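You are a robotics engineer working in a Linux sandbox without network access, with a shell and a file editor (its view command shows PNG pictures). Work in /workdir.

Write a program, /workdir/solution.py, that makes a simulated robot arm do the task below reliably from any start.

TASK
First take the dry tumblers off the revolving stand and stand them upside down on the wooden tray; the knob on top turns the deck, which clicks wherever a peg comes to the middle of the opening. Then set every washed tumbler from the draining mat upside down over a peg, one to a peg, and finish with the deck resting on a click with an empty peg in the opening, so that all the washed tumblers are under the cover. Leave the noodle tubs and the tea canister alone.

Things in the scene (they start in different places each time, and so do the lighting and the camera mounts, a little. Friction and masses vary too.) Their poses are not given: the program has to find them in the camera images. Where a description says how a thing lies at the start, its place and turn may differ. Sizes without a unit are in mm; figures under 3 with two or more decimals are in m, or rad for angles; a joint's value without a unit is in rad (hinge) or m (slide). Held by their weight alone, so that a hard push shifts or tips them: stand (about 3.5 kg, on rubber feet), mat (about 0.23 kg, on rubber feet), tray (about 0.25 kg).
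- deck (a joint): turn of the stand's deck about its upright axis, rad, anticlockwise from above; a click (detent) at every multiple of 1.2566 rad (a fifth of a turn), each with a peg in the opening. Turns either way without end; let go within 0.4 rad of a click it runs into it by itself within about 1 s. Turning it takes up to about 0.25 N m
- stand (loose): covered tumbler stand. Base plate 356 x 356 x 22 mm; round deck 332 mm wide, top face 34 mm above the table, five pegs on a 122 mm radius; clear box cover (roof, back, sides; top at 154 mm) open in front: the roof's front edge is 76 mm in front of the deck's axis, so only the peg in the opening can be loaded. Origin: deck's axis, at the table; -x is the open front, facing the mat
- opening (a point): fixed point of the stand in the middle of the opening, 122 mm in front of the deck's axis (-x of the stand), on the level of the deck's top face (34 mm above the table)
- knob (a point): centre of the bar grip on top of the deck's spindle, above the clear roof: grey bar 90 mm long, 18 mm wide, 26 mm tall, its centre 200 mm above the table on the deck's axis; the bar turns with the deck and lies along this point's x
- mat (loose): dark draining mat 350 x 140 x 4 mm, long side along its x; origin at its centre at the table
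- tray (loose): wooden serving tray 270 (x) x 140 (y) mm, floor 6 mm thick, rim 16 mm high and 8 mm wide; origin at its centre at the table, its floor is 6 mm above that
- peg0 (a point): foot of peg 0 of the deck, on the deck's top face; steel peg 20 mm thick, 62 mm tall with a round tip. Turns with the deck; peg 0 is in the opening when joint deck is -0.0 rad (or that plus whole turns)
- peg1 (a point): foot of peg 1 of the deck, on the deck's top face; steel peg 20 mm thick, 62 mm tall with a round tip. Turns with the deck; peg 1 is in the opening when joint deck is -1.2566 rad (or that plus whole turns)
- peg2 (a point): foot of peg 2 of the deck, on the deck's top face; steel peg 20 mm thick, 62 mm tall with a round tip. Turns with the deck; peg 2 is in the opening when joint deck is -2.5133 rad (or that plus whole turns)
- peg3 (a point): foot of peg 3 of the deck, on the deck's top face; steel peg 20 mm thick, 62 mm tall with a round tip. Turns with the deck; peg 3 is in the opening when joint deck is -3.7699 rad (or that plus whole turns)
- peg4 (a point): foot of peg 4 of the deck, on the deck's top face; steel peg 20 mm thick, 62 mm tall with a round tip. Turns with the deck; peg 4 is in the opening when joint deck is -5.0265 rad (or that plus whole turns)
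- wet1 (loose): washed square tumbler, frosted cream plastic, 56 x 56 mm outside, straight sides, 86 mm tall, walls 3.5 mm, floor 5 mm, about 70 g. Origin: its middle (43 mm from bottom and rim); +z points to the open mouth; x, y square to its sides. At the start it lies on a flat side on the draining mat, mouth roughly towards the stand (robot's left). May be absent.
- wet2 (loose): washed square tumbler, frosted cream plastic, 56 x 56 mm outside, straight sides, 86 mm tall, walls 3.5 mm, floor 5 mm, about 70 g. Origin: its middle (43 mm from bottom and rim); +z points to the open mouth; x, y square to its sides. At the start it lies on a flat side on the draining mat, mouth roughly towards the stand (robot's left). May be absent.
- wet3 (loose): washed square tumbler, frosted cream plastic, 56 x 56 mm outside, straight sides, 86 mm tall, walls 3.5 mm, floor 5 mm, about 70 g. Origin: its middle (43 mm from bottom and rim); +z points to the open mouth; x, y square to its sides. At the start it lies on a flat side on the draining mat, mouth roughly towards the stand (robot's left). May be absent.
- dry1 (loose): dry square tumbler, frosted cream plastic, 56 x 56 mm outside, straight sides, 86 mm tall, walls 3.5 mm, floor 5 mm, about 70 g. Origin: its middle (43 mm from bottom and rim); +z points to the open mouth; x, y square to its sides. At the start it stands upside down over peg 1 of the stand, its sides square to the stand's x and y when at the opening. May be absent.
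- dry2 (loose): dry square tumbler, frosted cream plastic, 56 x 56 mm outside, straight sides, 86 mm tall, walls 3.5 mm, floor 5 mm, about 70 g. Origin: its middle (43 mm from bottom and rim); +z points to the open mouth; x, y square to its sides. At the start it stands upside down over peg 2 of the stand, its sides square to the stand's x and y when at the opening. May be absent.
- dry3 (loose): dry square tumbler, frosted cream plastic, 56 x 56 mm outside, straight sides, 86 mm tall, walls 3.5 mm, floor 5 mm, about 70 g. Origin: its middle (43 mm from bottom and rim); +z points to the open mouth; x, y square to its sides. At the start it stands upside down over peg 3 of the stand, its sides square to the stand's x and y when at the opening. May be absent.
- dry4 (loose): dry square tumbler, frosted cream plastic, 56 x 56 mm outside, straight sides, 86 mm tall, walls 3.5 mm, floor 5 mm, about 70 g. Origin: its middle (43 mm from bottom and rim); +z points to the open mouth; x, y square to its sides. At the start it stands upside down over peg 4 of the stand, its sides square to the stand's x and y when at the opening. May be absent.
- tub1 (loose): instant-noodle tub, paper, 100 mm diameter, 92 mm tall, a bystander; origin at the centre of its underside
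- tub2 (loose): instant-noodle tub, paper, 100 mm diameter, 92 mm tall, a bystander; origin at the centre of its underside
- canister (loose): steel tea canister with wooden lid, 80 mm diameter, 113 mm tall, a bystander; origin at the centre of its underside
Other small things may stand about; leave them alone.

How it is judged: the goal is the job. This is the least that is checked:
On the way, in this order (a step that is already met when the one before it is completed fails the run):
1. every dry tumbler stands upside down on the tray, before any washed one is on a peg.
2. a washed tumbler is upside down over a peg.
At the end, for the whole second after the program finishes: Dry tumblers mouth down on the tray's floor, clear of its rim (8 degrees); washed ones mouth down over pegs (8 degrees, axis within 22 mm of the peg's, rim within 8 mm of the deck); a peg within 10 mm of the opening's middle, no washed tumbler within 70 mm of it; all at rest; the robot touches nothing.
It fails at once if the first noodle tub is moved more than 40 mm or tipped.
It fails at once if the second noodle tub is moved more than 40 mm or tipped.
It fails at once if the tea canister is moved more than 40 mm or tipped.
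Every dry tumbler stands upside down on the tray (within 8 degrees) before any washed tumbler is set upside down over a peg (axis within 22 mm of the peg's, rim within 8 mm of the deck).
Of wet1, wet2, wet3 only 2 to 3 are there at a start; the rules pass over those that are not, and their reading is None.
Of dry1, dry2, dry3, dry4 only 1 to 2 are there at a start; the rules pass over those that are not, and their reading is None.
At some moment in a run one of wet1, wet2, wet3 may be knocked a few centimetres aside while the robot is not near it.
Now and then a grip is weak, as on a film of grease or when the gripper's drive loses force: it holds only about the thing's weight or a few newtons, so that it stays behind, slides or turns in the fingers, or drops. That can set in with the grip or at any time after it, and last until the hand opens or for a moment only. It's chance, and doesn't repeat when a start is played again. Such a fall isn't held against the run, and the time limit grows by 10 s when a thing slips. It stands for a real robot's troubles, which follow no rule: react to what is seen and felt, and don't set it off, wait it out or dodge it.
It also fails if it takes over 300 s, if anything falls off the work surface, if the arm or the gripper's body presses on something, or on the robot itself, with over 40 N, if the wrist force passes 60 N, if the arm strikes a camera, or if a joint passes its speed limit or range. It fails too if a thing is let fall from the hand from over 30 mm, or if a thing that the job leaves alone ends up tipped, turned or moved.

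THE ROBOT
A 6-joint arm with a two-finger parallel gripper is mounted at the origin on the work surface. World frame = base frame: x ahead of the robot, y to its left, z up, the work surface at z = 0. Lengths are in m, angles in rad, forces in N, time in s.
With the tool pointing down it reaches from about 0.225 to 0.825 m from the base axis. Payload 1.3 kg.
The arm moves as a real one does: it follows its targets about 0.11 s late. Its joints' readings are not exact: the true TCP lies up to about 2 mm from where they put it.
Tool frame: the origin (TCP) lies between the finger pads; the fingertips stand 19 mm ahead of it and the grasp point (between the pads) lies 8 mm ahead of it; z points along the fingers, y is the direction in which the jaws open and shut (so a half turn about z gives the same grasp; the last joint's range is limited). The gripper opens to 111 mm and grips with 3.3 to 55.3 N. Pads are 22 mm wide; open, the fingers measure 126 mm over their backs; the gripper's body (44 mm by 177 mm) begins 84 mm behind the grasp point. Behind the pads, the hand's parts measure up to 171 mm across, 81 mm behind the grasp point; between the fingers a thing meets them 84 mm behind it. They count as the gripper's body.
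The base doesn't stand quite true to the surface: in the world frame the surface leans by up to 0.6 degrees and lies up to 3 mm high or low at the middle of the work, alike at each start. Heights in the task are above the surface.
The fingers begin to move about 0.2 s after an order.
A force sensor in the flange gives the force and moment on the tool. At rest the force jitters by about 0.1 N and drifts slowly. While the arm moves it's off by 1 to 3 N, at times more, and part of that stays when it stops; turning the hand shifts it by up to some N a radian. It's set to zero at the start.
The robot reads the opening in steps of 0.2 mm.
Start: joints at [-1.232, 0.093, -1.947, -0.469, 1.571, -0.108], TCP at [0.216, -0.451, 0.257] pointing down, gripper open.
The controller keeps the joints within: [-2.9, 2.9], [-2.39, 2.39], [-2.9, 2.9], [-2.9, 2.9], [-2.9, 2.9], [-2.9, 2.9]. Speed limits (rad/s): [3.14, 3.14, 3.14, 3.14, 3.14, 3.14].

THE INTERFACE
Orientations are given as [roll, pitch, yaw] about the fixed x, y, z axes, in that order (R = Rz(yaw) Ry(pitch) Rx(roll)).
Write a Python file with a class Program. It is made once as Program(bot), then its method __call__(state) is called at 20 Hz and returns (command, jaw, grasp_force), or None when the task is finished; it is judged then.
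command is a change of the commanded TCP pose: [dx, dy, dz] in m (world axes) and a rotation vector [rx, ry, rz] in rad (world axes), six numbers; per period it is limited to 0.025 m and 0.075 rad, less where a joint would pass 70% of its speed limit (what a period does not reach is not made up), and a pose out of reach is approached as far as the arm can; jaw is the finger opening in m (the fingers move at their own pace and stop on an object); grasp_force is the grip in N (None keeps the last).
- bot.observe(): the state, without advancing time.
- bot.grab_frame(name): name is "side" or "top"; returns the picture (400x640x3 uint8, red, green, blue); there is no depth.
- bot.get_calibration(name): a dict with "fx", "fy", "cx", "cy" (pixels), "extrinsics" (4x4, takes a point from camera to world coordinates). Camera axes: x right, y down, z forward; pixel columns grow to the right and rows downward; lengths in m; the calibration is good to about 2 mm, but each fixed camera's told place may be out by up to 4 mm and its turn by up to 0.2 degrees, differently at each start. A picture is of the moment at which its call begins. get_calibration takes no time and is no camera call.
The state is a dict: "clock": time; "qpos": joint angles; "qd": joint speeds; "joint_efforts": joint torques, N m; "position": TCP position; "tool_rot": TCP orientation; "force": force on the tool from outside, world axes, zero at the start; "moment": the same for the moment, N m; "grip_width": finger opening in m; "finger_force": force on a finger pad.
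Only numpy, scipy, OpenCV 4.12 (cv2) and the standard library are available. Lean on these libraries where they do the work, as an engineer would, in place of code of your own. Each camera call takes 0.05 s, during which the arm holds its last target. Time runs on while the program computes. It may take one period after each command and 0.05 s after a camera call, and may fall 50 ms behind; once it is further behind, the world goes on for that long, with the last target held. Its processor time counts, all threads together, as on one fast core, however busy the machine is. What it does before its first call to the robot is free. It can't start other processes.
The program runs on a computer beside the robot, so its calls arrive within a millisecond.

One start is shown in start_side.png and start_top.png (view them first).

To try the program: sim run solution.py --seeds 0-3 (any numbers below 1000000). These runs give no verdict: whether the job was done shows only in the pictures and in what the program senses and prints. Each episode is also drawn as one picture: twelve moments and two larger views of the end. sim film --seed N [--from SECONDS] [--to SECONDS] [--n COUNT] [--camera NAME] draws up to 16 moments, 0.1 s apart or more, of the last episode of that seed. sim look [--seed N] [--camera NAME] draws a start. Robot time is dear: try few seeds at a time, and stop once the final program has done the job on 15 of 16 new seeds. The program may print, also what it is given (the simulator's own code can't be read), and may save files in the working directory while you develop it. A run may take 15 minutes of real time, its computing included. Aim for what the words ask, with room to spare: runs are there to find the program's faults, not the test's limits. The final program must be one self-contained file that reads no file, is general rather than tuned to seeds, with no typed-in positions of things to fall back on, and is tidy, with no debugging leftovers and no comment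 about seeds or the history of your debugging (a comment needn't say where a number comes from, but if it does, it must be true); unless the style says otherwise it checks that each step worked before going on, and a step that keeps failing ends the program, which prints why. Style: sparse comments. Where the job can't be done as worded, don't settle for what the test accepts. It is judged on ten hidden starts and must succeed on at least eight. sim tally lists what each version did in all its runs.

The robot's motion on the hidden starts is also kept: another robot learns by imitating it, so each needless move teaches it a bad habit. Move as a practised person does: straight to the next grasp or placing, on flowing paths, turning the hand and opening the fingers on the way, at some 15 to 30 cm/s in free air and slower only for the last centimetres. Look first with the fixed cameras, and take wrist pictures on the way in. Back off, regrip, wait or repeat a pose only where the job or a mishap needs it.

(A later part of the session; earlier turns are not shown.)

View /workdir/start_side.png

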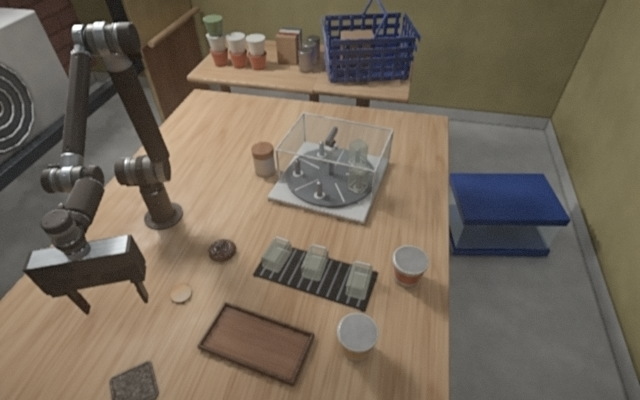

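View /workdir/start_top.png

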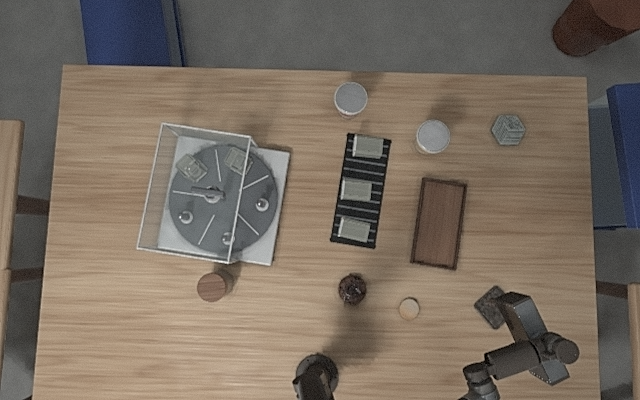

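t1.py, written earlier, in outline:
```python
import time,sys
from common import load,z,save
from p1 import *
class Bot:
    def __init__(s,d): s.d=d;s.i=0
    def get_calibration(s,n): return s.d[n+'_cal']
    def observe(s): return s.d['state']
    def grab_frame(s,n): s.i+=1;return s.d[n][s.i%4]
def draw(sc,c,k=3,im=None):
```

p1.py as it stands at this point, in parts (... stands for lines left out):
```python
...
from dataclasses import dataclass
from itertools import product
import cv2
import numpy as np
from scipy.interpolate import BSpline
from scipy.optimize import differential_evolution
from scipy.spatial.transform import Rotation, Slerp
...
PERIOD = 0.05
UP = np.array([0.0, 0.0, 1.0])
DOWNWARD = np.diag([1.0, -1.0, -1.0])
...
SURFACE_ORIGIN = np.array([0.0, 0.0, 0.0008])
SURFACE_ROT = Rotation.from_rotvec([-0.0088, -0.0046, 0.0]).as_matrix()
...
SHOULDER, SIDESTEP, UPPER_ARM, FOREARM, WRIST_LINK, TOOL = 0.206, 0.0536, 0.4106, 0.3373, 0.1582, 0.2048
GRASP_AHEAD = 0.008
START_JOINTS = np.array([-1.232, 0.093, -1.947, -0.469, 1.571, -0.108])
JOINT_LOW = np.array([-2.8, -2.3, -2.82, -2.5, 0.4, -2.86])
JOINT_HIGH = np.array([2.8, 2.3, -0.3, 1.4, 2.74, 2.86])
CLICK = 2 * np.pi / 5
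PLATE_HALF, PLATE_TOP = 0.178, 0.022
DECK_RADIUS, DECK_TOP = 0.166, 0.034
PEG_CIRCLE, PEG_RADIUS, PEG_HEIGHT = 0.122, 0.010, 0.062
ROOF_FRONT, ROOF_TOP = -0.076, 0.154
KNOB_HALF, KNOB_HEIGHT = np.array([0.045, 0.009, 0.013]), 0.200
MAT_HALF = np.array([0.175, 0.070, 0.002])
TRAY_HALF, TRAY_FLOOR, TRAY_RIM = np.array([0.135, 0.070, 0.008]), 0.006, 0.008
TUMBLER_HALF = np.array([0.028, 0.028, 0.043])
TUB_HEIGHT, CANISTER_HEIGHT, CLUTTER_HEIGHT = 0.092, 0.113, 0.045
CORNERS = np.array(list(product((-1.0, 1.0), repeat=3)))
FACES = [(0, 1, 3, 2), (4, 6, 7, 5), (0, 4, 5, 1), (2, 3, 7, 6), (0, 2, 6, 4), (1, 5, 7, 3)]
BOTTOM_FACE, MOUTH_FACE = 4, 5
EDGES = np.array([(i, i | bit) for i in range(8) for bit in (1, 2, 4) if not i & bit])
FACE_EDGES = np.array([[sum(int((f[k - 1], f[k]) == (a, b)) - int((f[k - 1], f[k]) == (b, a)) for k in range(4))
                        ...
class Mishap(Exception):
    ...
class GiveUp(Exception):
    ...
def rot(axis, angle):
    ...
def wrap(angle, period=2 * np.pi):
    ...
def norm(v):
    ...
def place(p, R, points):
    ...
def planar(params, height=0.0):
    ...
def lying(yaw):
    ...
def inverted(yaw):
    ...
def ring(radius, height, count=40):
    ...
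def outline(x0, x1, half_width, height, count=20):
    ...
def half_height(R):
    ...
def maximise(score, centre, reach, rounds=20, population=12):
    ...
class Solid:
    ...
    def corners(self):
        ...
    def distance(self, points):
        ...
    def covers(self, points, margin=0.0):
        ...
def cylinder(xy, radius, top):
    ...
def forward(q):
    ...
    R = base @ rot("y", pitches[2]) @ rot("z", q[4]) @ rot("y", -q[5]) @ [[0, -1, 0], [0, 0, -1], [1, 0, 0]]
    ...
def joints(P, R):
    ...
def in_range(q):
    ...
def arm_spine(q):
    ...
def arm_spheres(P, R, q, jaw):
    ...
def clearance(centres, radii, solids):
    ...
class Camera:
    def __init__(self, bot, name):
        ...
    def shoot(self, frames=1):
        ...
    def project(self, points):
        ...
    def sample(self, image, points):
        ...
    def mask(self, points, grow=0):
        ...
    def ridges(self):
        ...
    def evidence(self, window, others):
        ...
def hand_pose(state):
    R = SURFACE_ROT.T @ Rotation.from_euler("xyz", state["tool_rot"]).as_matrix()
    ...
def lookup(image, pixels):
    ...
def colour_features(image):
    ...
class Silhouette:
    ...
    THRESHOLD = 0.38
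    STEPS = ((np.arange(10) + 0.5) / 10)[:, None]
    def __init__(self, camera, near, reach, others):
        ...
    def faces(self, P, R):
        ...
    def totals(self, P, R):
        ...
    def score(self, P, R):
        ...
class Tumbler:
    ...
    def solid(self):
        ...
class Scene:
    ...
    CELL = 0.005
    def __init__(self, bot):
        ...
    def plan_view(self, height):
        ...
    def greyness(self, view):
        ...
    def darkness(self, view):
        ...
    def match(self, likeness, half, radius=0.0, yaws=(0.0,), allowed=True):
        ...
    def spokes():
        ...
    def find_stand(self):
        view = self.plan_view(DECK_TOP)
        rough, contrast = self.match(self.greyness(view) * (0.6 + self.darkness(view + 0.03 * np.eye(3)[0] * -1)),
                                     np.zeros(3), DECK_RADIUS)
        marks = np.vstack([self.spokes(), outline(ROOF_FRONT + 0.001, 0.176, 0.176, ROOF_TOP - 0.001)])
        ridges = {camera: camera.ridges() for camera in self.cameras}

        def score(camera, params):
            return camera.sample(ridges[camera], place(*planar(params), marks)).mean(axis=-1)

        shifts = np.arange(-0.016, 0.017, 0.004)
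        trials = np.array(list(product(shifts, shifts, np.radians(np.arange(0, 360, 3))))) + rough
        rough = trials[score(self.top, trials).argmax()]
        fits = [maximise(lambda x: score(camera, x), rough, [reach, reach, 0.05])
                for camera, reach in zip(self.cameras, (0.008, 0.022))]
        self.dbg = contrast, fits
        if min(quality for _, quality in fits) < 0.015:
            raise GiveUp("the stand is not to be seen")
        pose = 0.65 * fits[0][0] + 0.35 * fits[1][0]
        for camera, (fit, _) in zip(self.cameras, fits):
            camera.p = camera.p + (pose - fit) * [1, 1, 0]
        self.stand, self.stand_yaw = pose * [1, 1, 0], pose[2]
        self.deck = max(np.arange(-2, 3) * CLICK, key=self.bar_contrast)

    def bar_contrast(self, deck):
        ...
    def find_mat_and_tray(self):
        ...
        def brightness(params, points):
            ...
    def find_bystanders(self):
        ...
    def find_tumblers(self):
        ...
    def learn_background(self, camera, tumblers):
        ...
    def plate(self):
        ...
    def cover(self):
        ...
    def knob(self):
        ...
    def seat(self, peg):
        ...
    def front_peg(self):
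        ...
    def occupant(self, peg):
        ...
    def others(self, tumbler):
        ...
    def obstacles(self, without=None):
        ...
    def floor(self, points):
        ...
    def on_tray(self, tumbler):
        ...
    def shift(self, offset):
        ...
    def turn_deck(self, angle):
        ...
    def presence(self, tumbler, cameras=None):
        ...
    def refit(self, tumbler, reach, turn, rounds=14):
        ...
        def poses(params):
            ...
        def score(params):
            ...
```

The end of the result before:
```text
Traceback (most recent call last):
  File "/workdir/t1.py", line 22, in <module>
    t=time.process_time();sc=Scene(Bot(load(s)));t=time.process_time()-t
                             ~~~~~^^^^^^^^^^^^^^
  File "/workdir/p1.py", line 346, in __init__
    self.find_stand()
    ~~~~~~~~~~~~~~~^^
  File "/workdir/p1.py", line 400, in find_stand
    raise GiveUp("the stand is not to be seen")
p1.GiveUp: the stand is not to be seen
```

```bash
cd /workdir; python3 - <<'E'
from t1 import *
R=[]
for s in range(12):
    sc=Scene.__new__(Scene)
    try: sc.__init__(Bot(load(s)))
    except GiveUp as e: print(e)
    print(s,sc.wood,sc.dbg[:2]); v=sc.plan_view(.034)
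    R.append(np.hstack([sc.greyness(v),sc.darkness(v)])*255)
save('z1.png',np.vstack([np.hstack(R[i:i+4]) for i in (0,4,8)]))
E
```

View /workdir/z1.png

```text
the stand is not to be seen
0 [0.598 0.137 0.201] (np.float32(0.46488473), [(array([ 0.114, -0.555,  4.512]), np.float64(0.025052692741155624)), (array([ 0.092, -0.536,  4.485]), np.float64(0.005849417299032211))])
1 [0.596 0.108 0.23 ] (np.float32(0.6023743), [(array([ 0.558, -0.098,  4.695]), np.float64(0.03254622593522072)), (array([ 0.569, -0.104,  4.692]), np.float64(0.030576616525650024))])
no washed tumbler is to be seen on the mat
2 [0.588 0.123 0.223] (np.float32(0.48446208), [(array([ 0.548, -0.049,  4.595]), np.float64(0.03449060395359993)), (array([ 0.545, -0.046,  4.644]), np.float64(0.024332134053111076))])
the stand is not to be seen
3 [0.596 0.109 0.221] (np.float32(0.47069547), [(array([ 0.084, -0.701,  3.251]), np.float64(0.027575578540563583)), (array([ 0.086, -0.686,  3.263]), np.float64(-0.004586101975291967))])
no washed tumbler is to be seen on the mat
4 [0.592 0.124 0.215] (np.float32(0.5275591), [(array([ 0.532, -0.128,  5.929]), np.float64(0.02310398407280445)), (array([ 0.524, -0.106,  6.019]), np.float64(0.022298866882920265))])
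the stand is not to be seen
5 [0.588 0.087 0.205] (np.float32(0.55525786), [(array([ 0.57 , -0.125,  1.321]), np.float64(0.035091280937194824)), (array([ 0.572, -0.109,  1.316]), np.float64(0.0093421321362257))])
no washed tumbler is to be seen on the mat
6 [0.59  0.111 0.195] (np.float32(0.519473), [(array([ 0.536, -0.087,  2.938]), np.float64(0.02764153853058815)), (array([ 0.549, -0.108,  2.946]), np.float64(0.018613247200846672))])
no washed tumbler is to be seen on the mat
7 [0.597 0.128 0.217] (np.float32(0.50396985), [(array([ 0.55 , -0.1  ,  4.672]), np.float64(0.03470885753631592)), (array([ 0.556, -0.095,  4.664]), np.float64(0.03047920949757099))])
the stand is not to be seen
8 [0.589 0.117 0.199] (np.float32(0.58187354), [(array([ 0.098, -0.716,  4.194]), np.float64(0.01752360165119171)), (array([ 0.098, -0.694,  4.182]), np.float64(-0.0010103012900799513))])
the stand is not to be seen
9 [0.595 0.137 0.204] (np.float32(0.54800576), [(array([ 0.124, -0.683,  5.225]), np.float64(0.01952216774225235)), (array([ 0.124, -0.704,  5.286]), np.float64(0.002092913491651416))])
no washed tumbler is to be seen on the mat
10 [0.589 0.124 0.22 ] (np.float32(0.5197267), [(array([ 0.536, -0.114,  4.742]), np.float64(0.03117513656616211)), (array([ 0.533, -0.106,  4.746]), np.float64(0.020805831998586655))])
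the stand is not to be seen
11 [0.603 0.137 0.228] (np.float32(0.54164225), [(array([ 0.518, -0.101,  0.934]), np.float64(0.016685491427779198)), (array([ 0.497, -0.081,  0.893]), np.float64(0.00785794947296381))])
```

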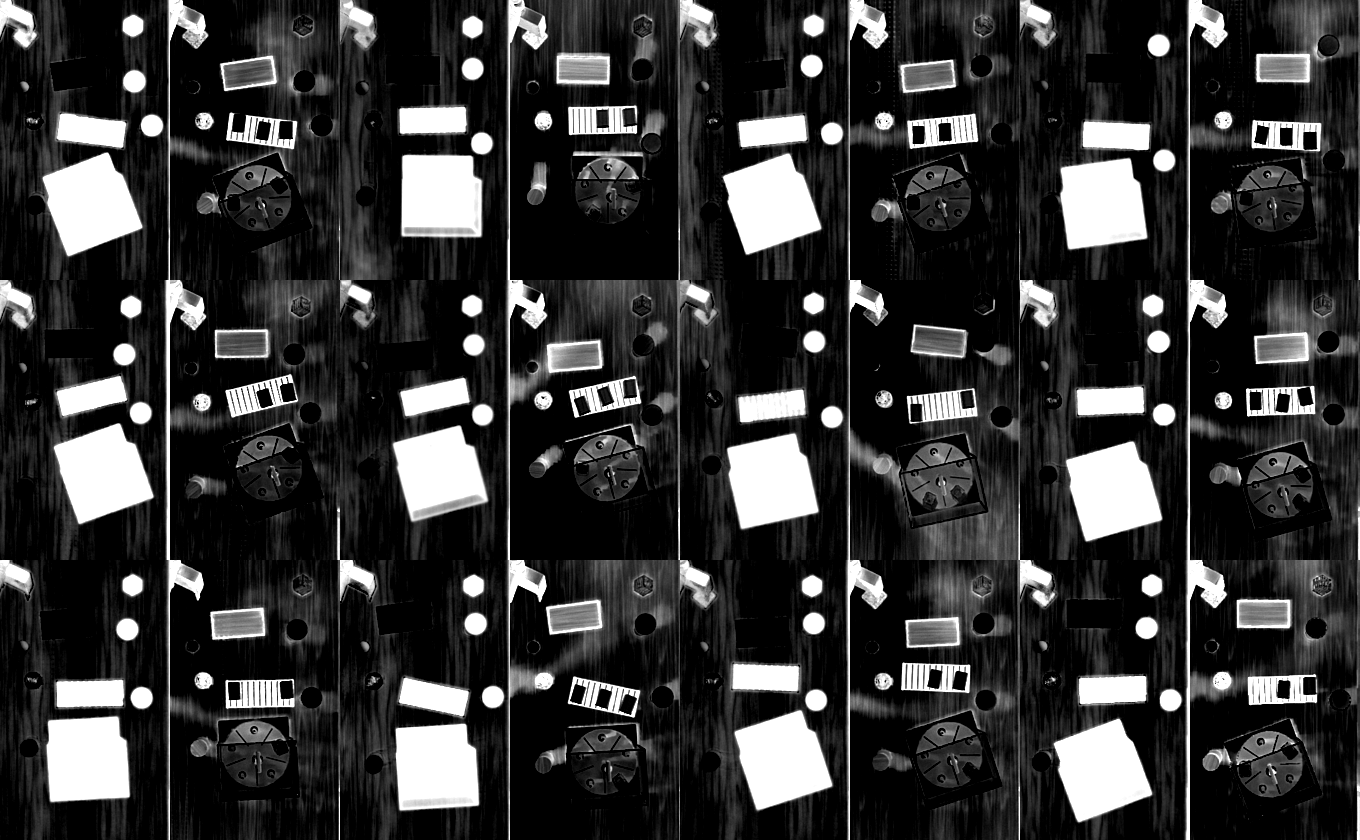

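```bash
cd /workdir; python3 - <<'E'
s=open('p1.py').read()
a=s.index("        rough, contrast = self.match(self.greyness(view) * (0.6");b=s.index("        marks = np.vstack")
s=s[:a]+'''        grey = (self.greyness(view) > 0.5) & (norm(self.grid) < 1.0)
        depth = cv2.distanceTransform(grey.astype(np.uint8), cv2.DIST_L2, 5) * self.CELL
        rough, contrast = self.match(-view[..., 0], np.zeros(3), DECK_RADIUS, allowed=depth > 0.13)
'''+s[b:]
open('p1.py','w').write(s)
E
python3 t1.py
```

View /workdir/z1.png

View /workdir/z2.png

```text
0 0.51s 0.03 [0.538 0.291 1.2  ] [-5.81   0.419  0.034] [0.121 0.062] [0.603 0.769 0.879 0.85  0.808] [0.08 0.56 0.05 0.04 0.55] 0.0 [0.079 0.019 0.048 0.051 0.019]
    [[0.9, 1.0], [0.9, 1.0], [0.91, 1.0], [0.66, 1.0], [0.64, 0.99]]
1 0.46s 0.03 [0.583 0.259 1.575] [ 3.263 -5.422 -9.481] [0.115 0.033] [0.723 0.703 0.871 0.746 0.225] [0.16 0.56 0.11 0.52 0.13] 0.0 [0.131 0.026 0.046 0.05  0.031]
    [[0.89, 1.0], [0.89, 1.0], [0.64, 1.0], [0.52, 0.97]]
2 0.41s 0.03 [0.539 0.291 1.239] [-2.455  1.4    6.397] [0.119 0.063] [0.699 0.824 0.906 0.894 0.229] [0.08 0.07 0.04 0.05 0.49] 0.0 [0.082 0.026 0.052 0.039 0.017]
    [[0.89, 1.0], [0.9, 1.0]]
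3 0.43s 0.02 [0.501 0.291 1.435] [ 0.995 -1.46   0.077] [0.117 0.061] [0.628 0.766 0.929 0.915 0.895] [0.14 0.12 0.08 0.08 0.54] 0.0 [0.103 0.01  0.044 0.058 0.012]
    [[0.89, 1.0], [0.89, 1.0], [0.91, 1.0], [0.62, 0.95]]
4 0.40s 0.03 [0.595 0.233 1.225] [-1.55   3.143  9.215] [0.115 0.061] [0.647 0.834 0.812 0.807 0.193] [0.07 0.58 0.04 0.04 0.1 ] 0.0 [0.085 0.019 0.051 0.043 0.018]
    [[0.89, 1.0], [0.88, 1.0], [0.65, 1.0]]
5 0.42s 0.03 [0.578 0.241 1.309] [-1.711  3.566  6.844] [0.129 0.065] [0.644 0.714 0.836 0.807 0.806] [0.04 0.05 0.02 0.02 0.47] 0.0 [0.105 0.012 0.061 0.081 0.017]
    [[0.89, 1.0], [0.86, 1.0], [0.89, 1.0]]
6 0.40s 0.02 [0.538 0.284 1.355] [3.736 3.825 0.387] [0.115 0.067] [0.663 0.798 0.801 0.786 0.21 ] [0.07 0.08 0.54 0.52 0.07] 0.0 [0.082 0.022 0.043 0.056 0.023]
    [[0.88, 1.0], [0.9, 1.0], [0.58, 0.94], [0.49, 0.94]]
7 0.41s 0.03 [0.545 0.323 1.291] [-2.484  4.061  2.033] [0.129 0.064] [0.617 0.564 0.86  0.843 0.827] [0.07 0.56 0.55 0.03 0.07] 0.0 [0.063 0.015 0.043 0.043 0.015]
    [[0.88, 1.0], [0.9, 1.0], [0.89, 1.0], [0.64, 0.95], [0.6, 0.93]]
8 0.39s 0.02 [0.525 0.27  1.512] [-2.42  -2.739  4.992] [0.114 0.046] [0.699 0.787 0.84  0.833 0.207] [0.1  0.59 0.09 0.09 0.14] 0.0 [0.096 0.015 0.039 0.05  0.015]
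    [[0.88, 1.0], [0.89, 1.0], [0.67, 1.0]]
9 0.41s 0.03 [0.565 0.308 1.513] [-11.417   2.685   8.556] [0.125 0.057] [0.62  0.726 0.882 0.837 0.797] [0.06 0.04 0.51 0.03 0.04] 0.0 [0.098 0.008 0.036 0.051 0.012]
    [[0.87, 1.0], [0.86, 1.0], [0.87, 1.0], [0.54, 1.0]]
10 0.45s 0.02 [0.594 0.27  1.26 ] [-3.795 10.638  2.127] [0.127 0.057] [0.645 0.769 0.889 0.853 0.24 ] [0.05 0.06 0.52 0.05 0.05] 0.0 [0.075 0.017 0.053 0.052 0.019]
    [[0.86, 1.0], [0.9, 1.0], [0.51, 0.91]]
11 0.41s 0.03 [0.494 0.321 1.215] [3.119 5.489 4.527] [0.111 0.049] [0.708 0.835 0.919 0.914 0.217] [0.13 0.59 0.1  0.1  0.56] 0.0 [0.089 0.026 0.053 0.063 0.024]
    [[0.88, 1.0], [0.89, 1.0], [0.64, 1.0], [0.65, 0.98]]
[ 0.215 -0.449  0.25 ] [ 0.215 -0.449  0.25 ] [[-1.232  0.104 -1.948 -0.459  1.573 -0.108]] [-1.232  0.104 -1.948 -0.459  1.573 -0.108] (array([ 0.216, -0.451,  0.257]), array([[ 0.432, -0.902,  0.   ],
       [-0.902, -0.432,  0.   ],
       [-0.   , -0.   , -1.   ]]))
```

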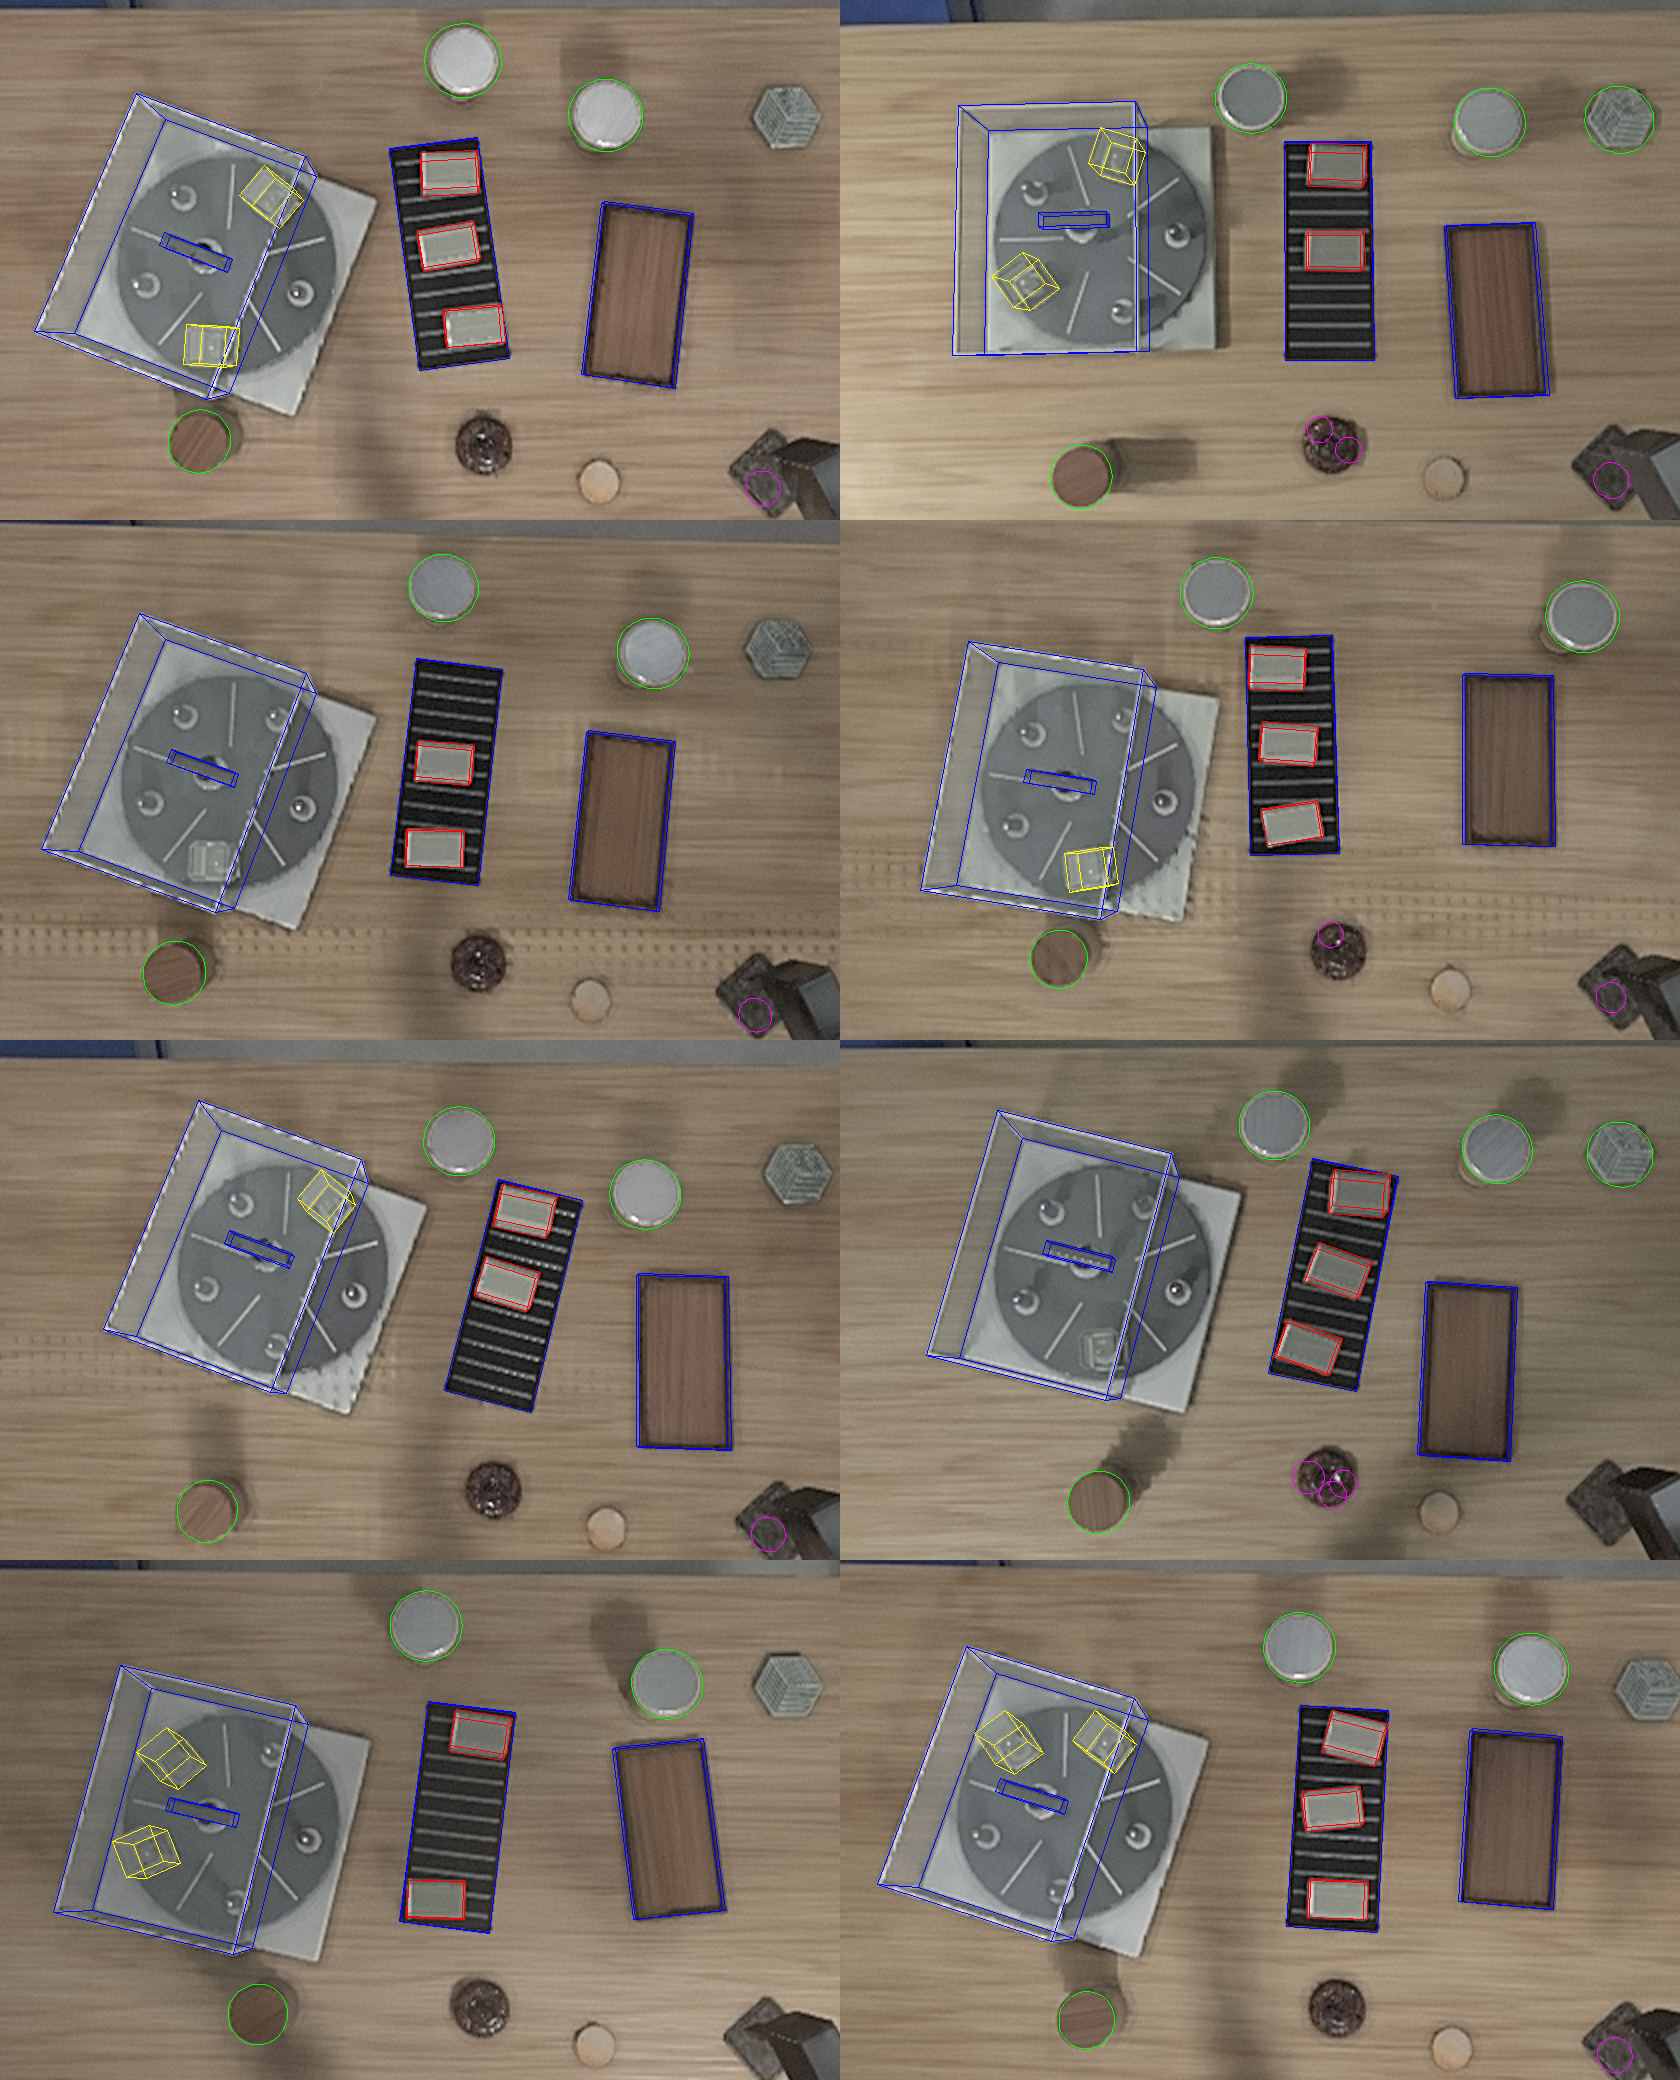

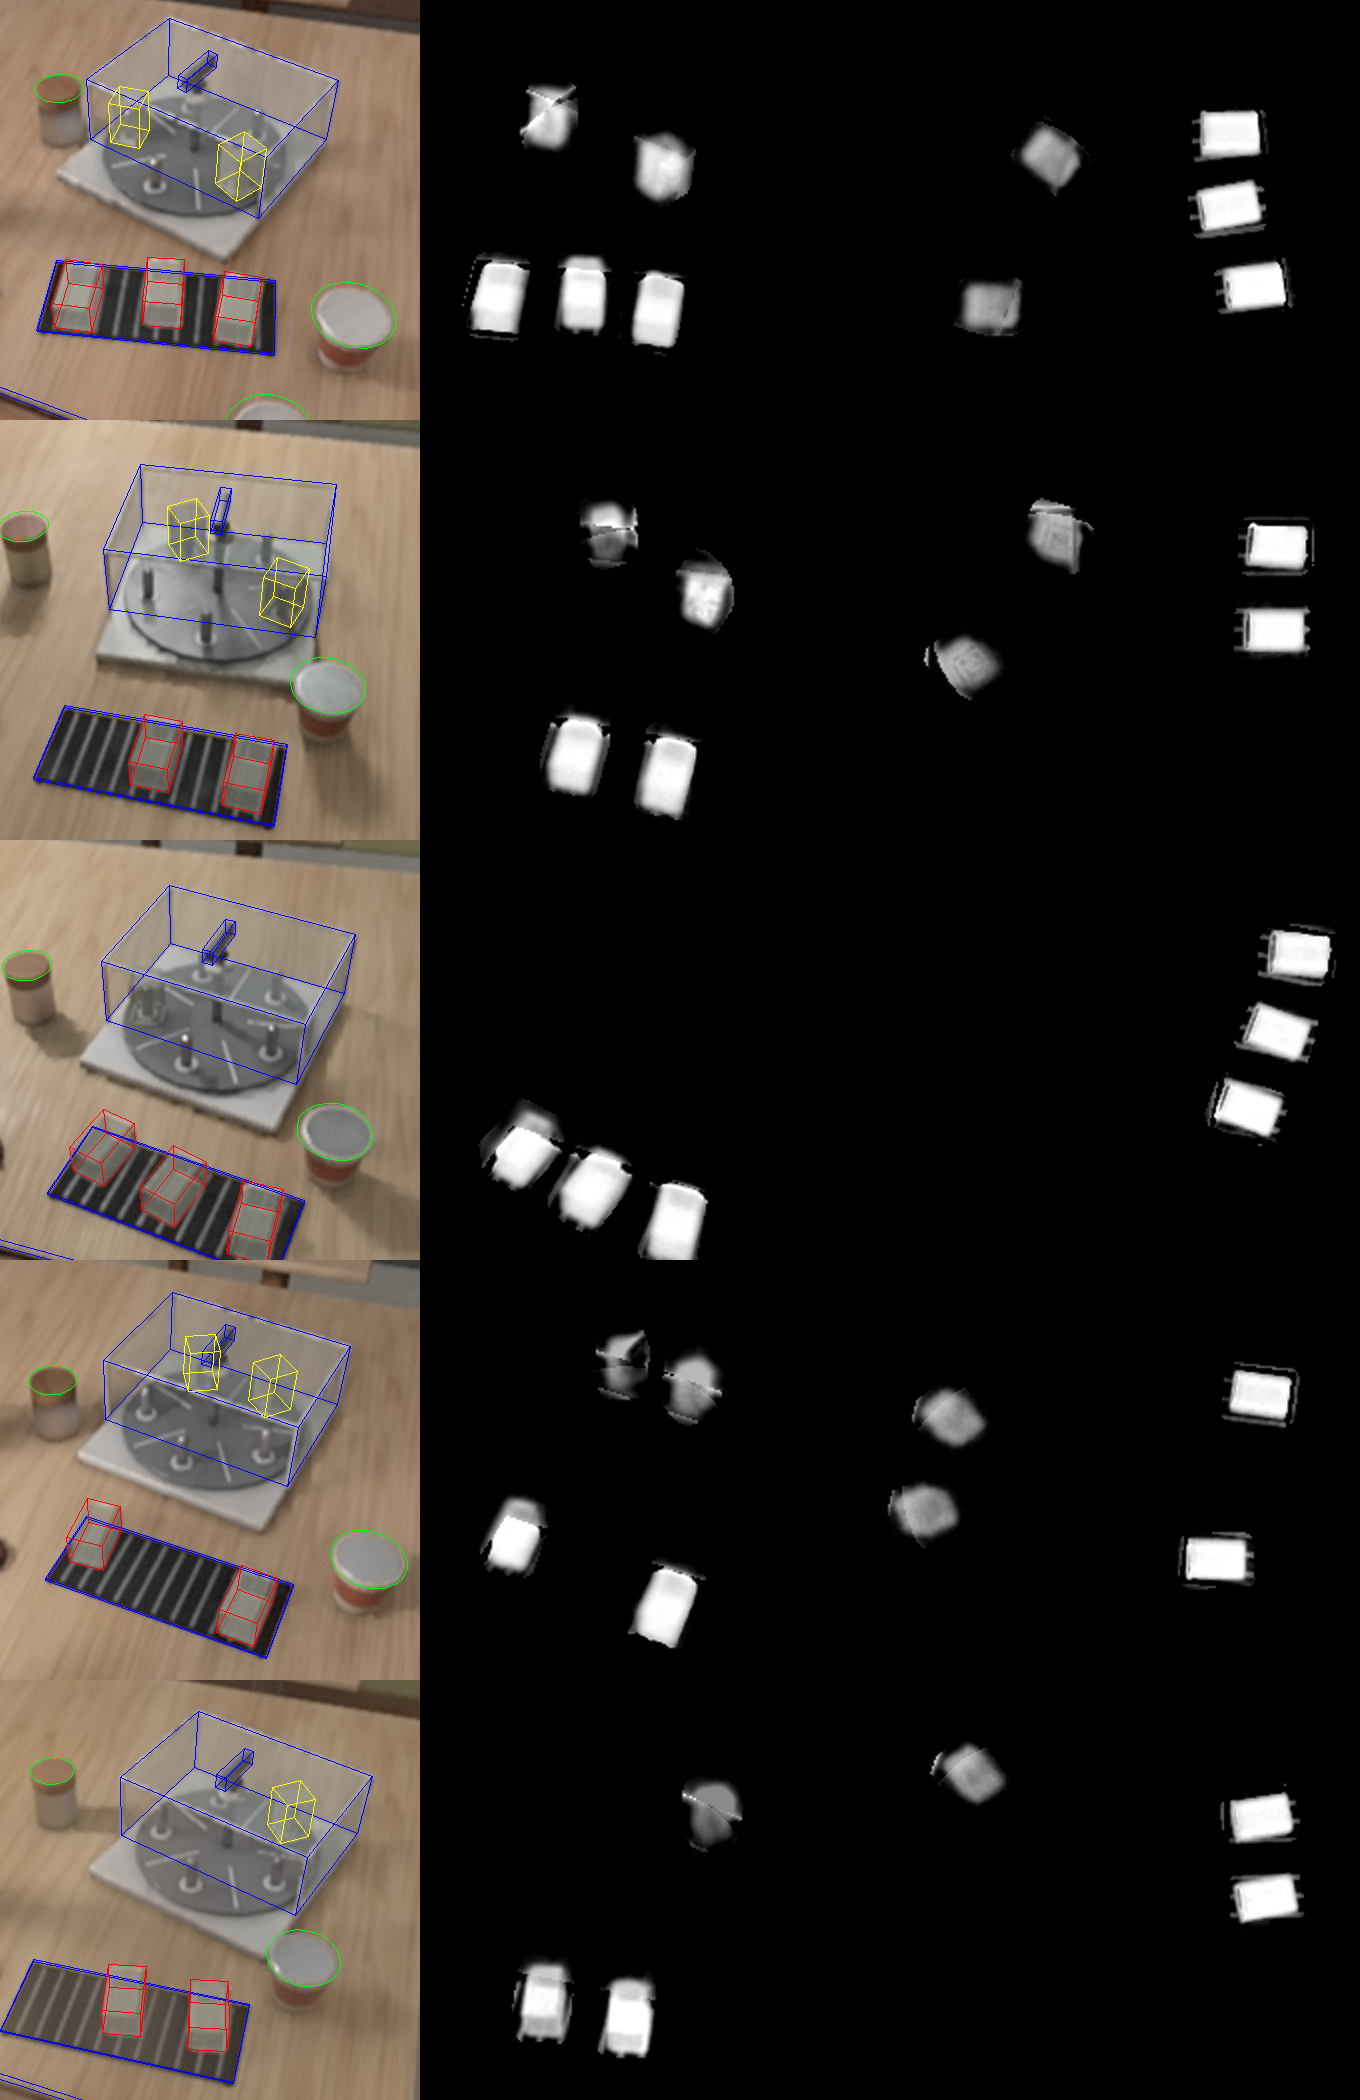

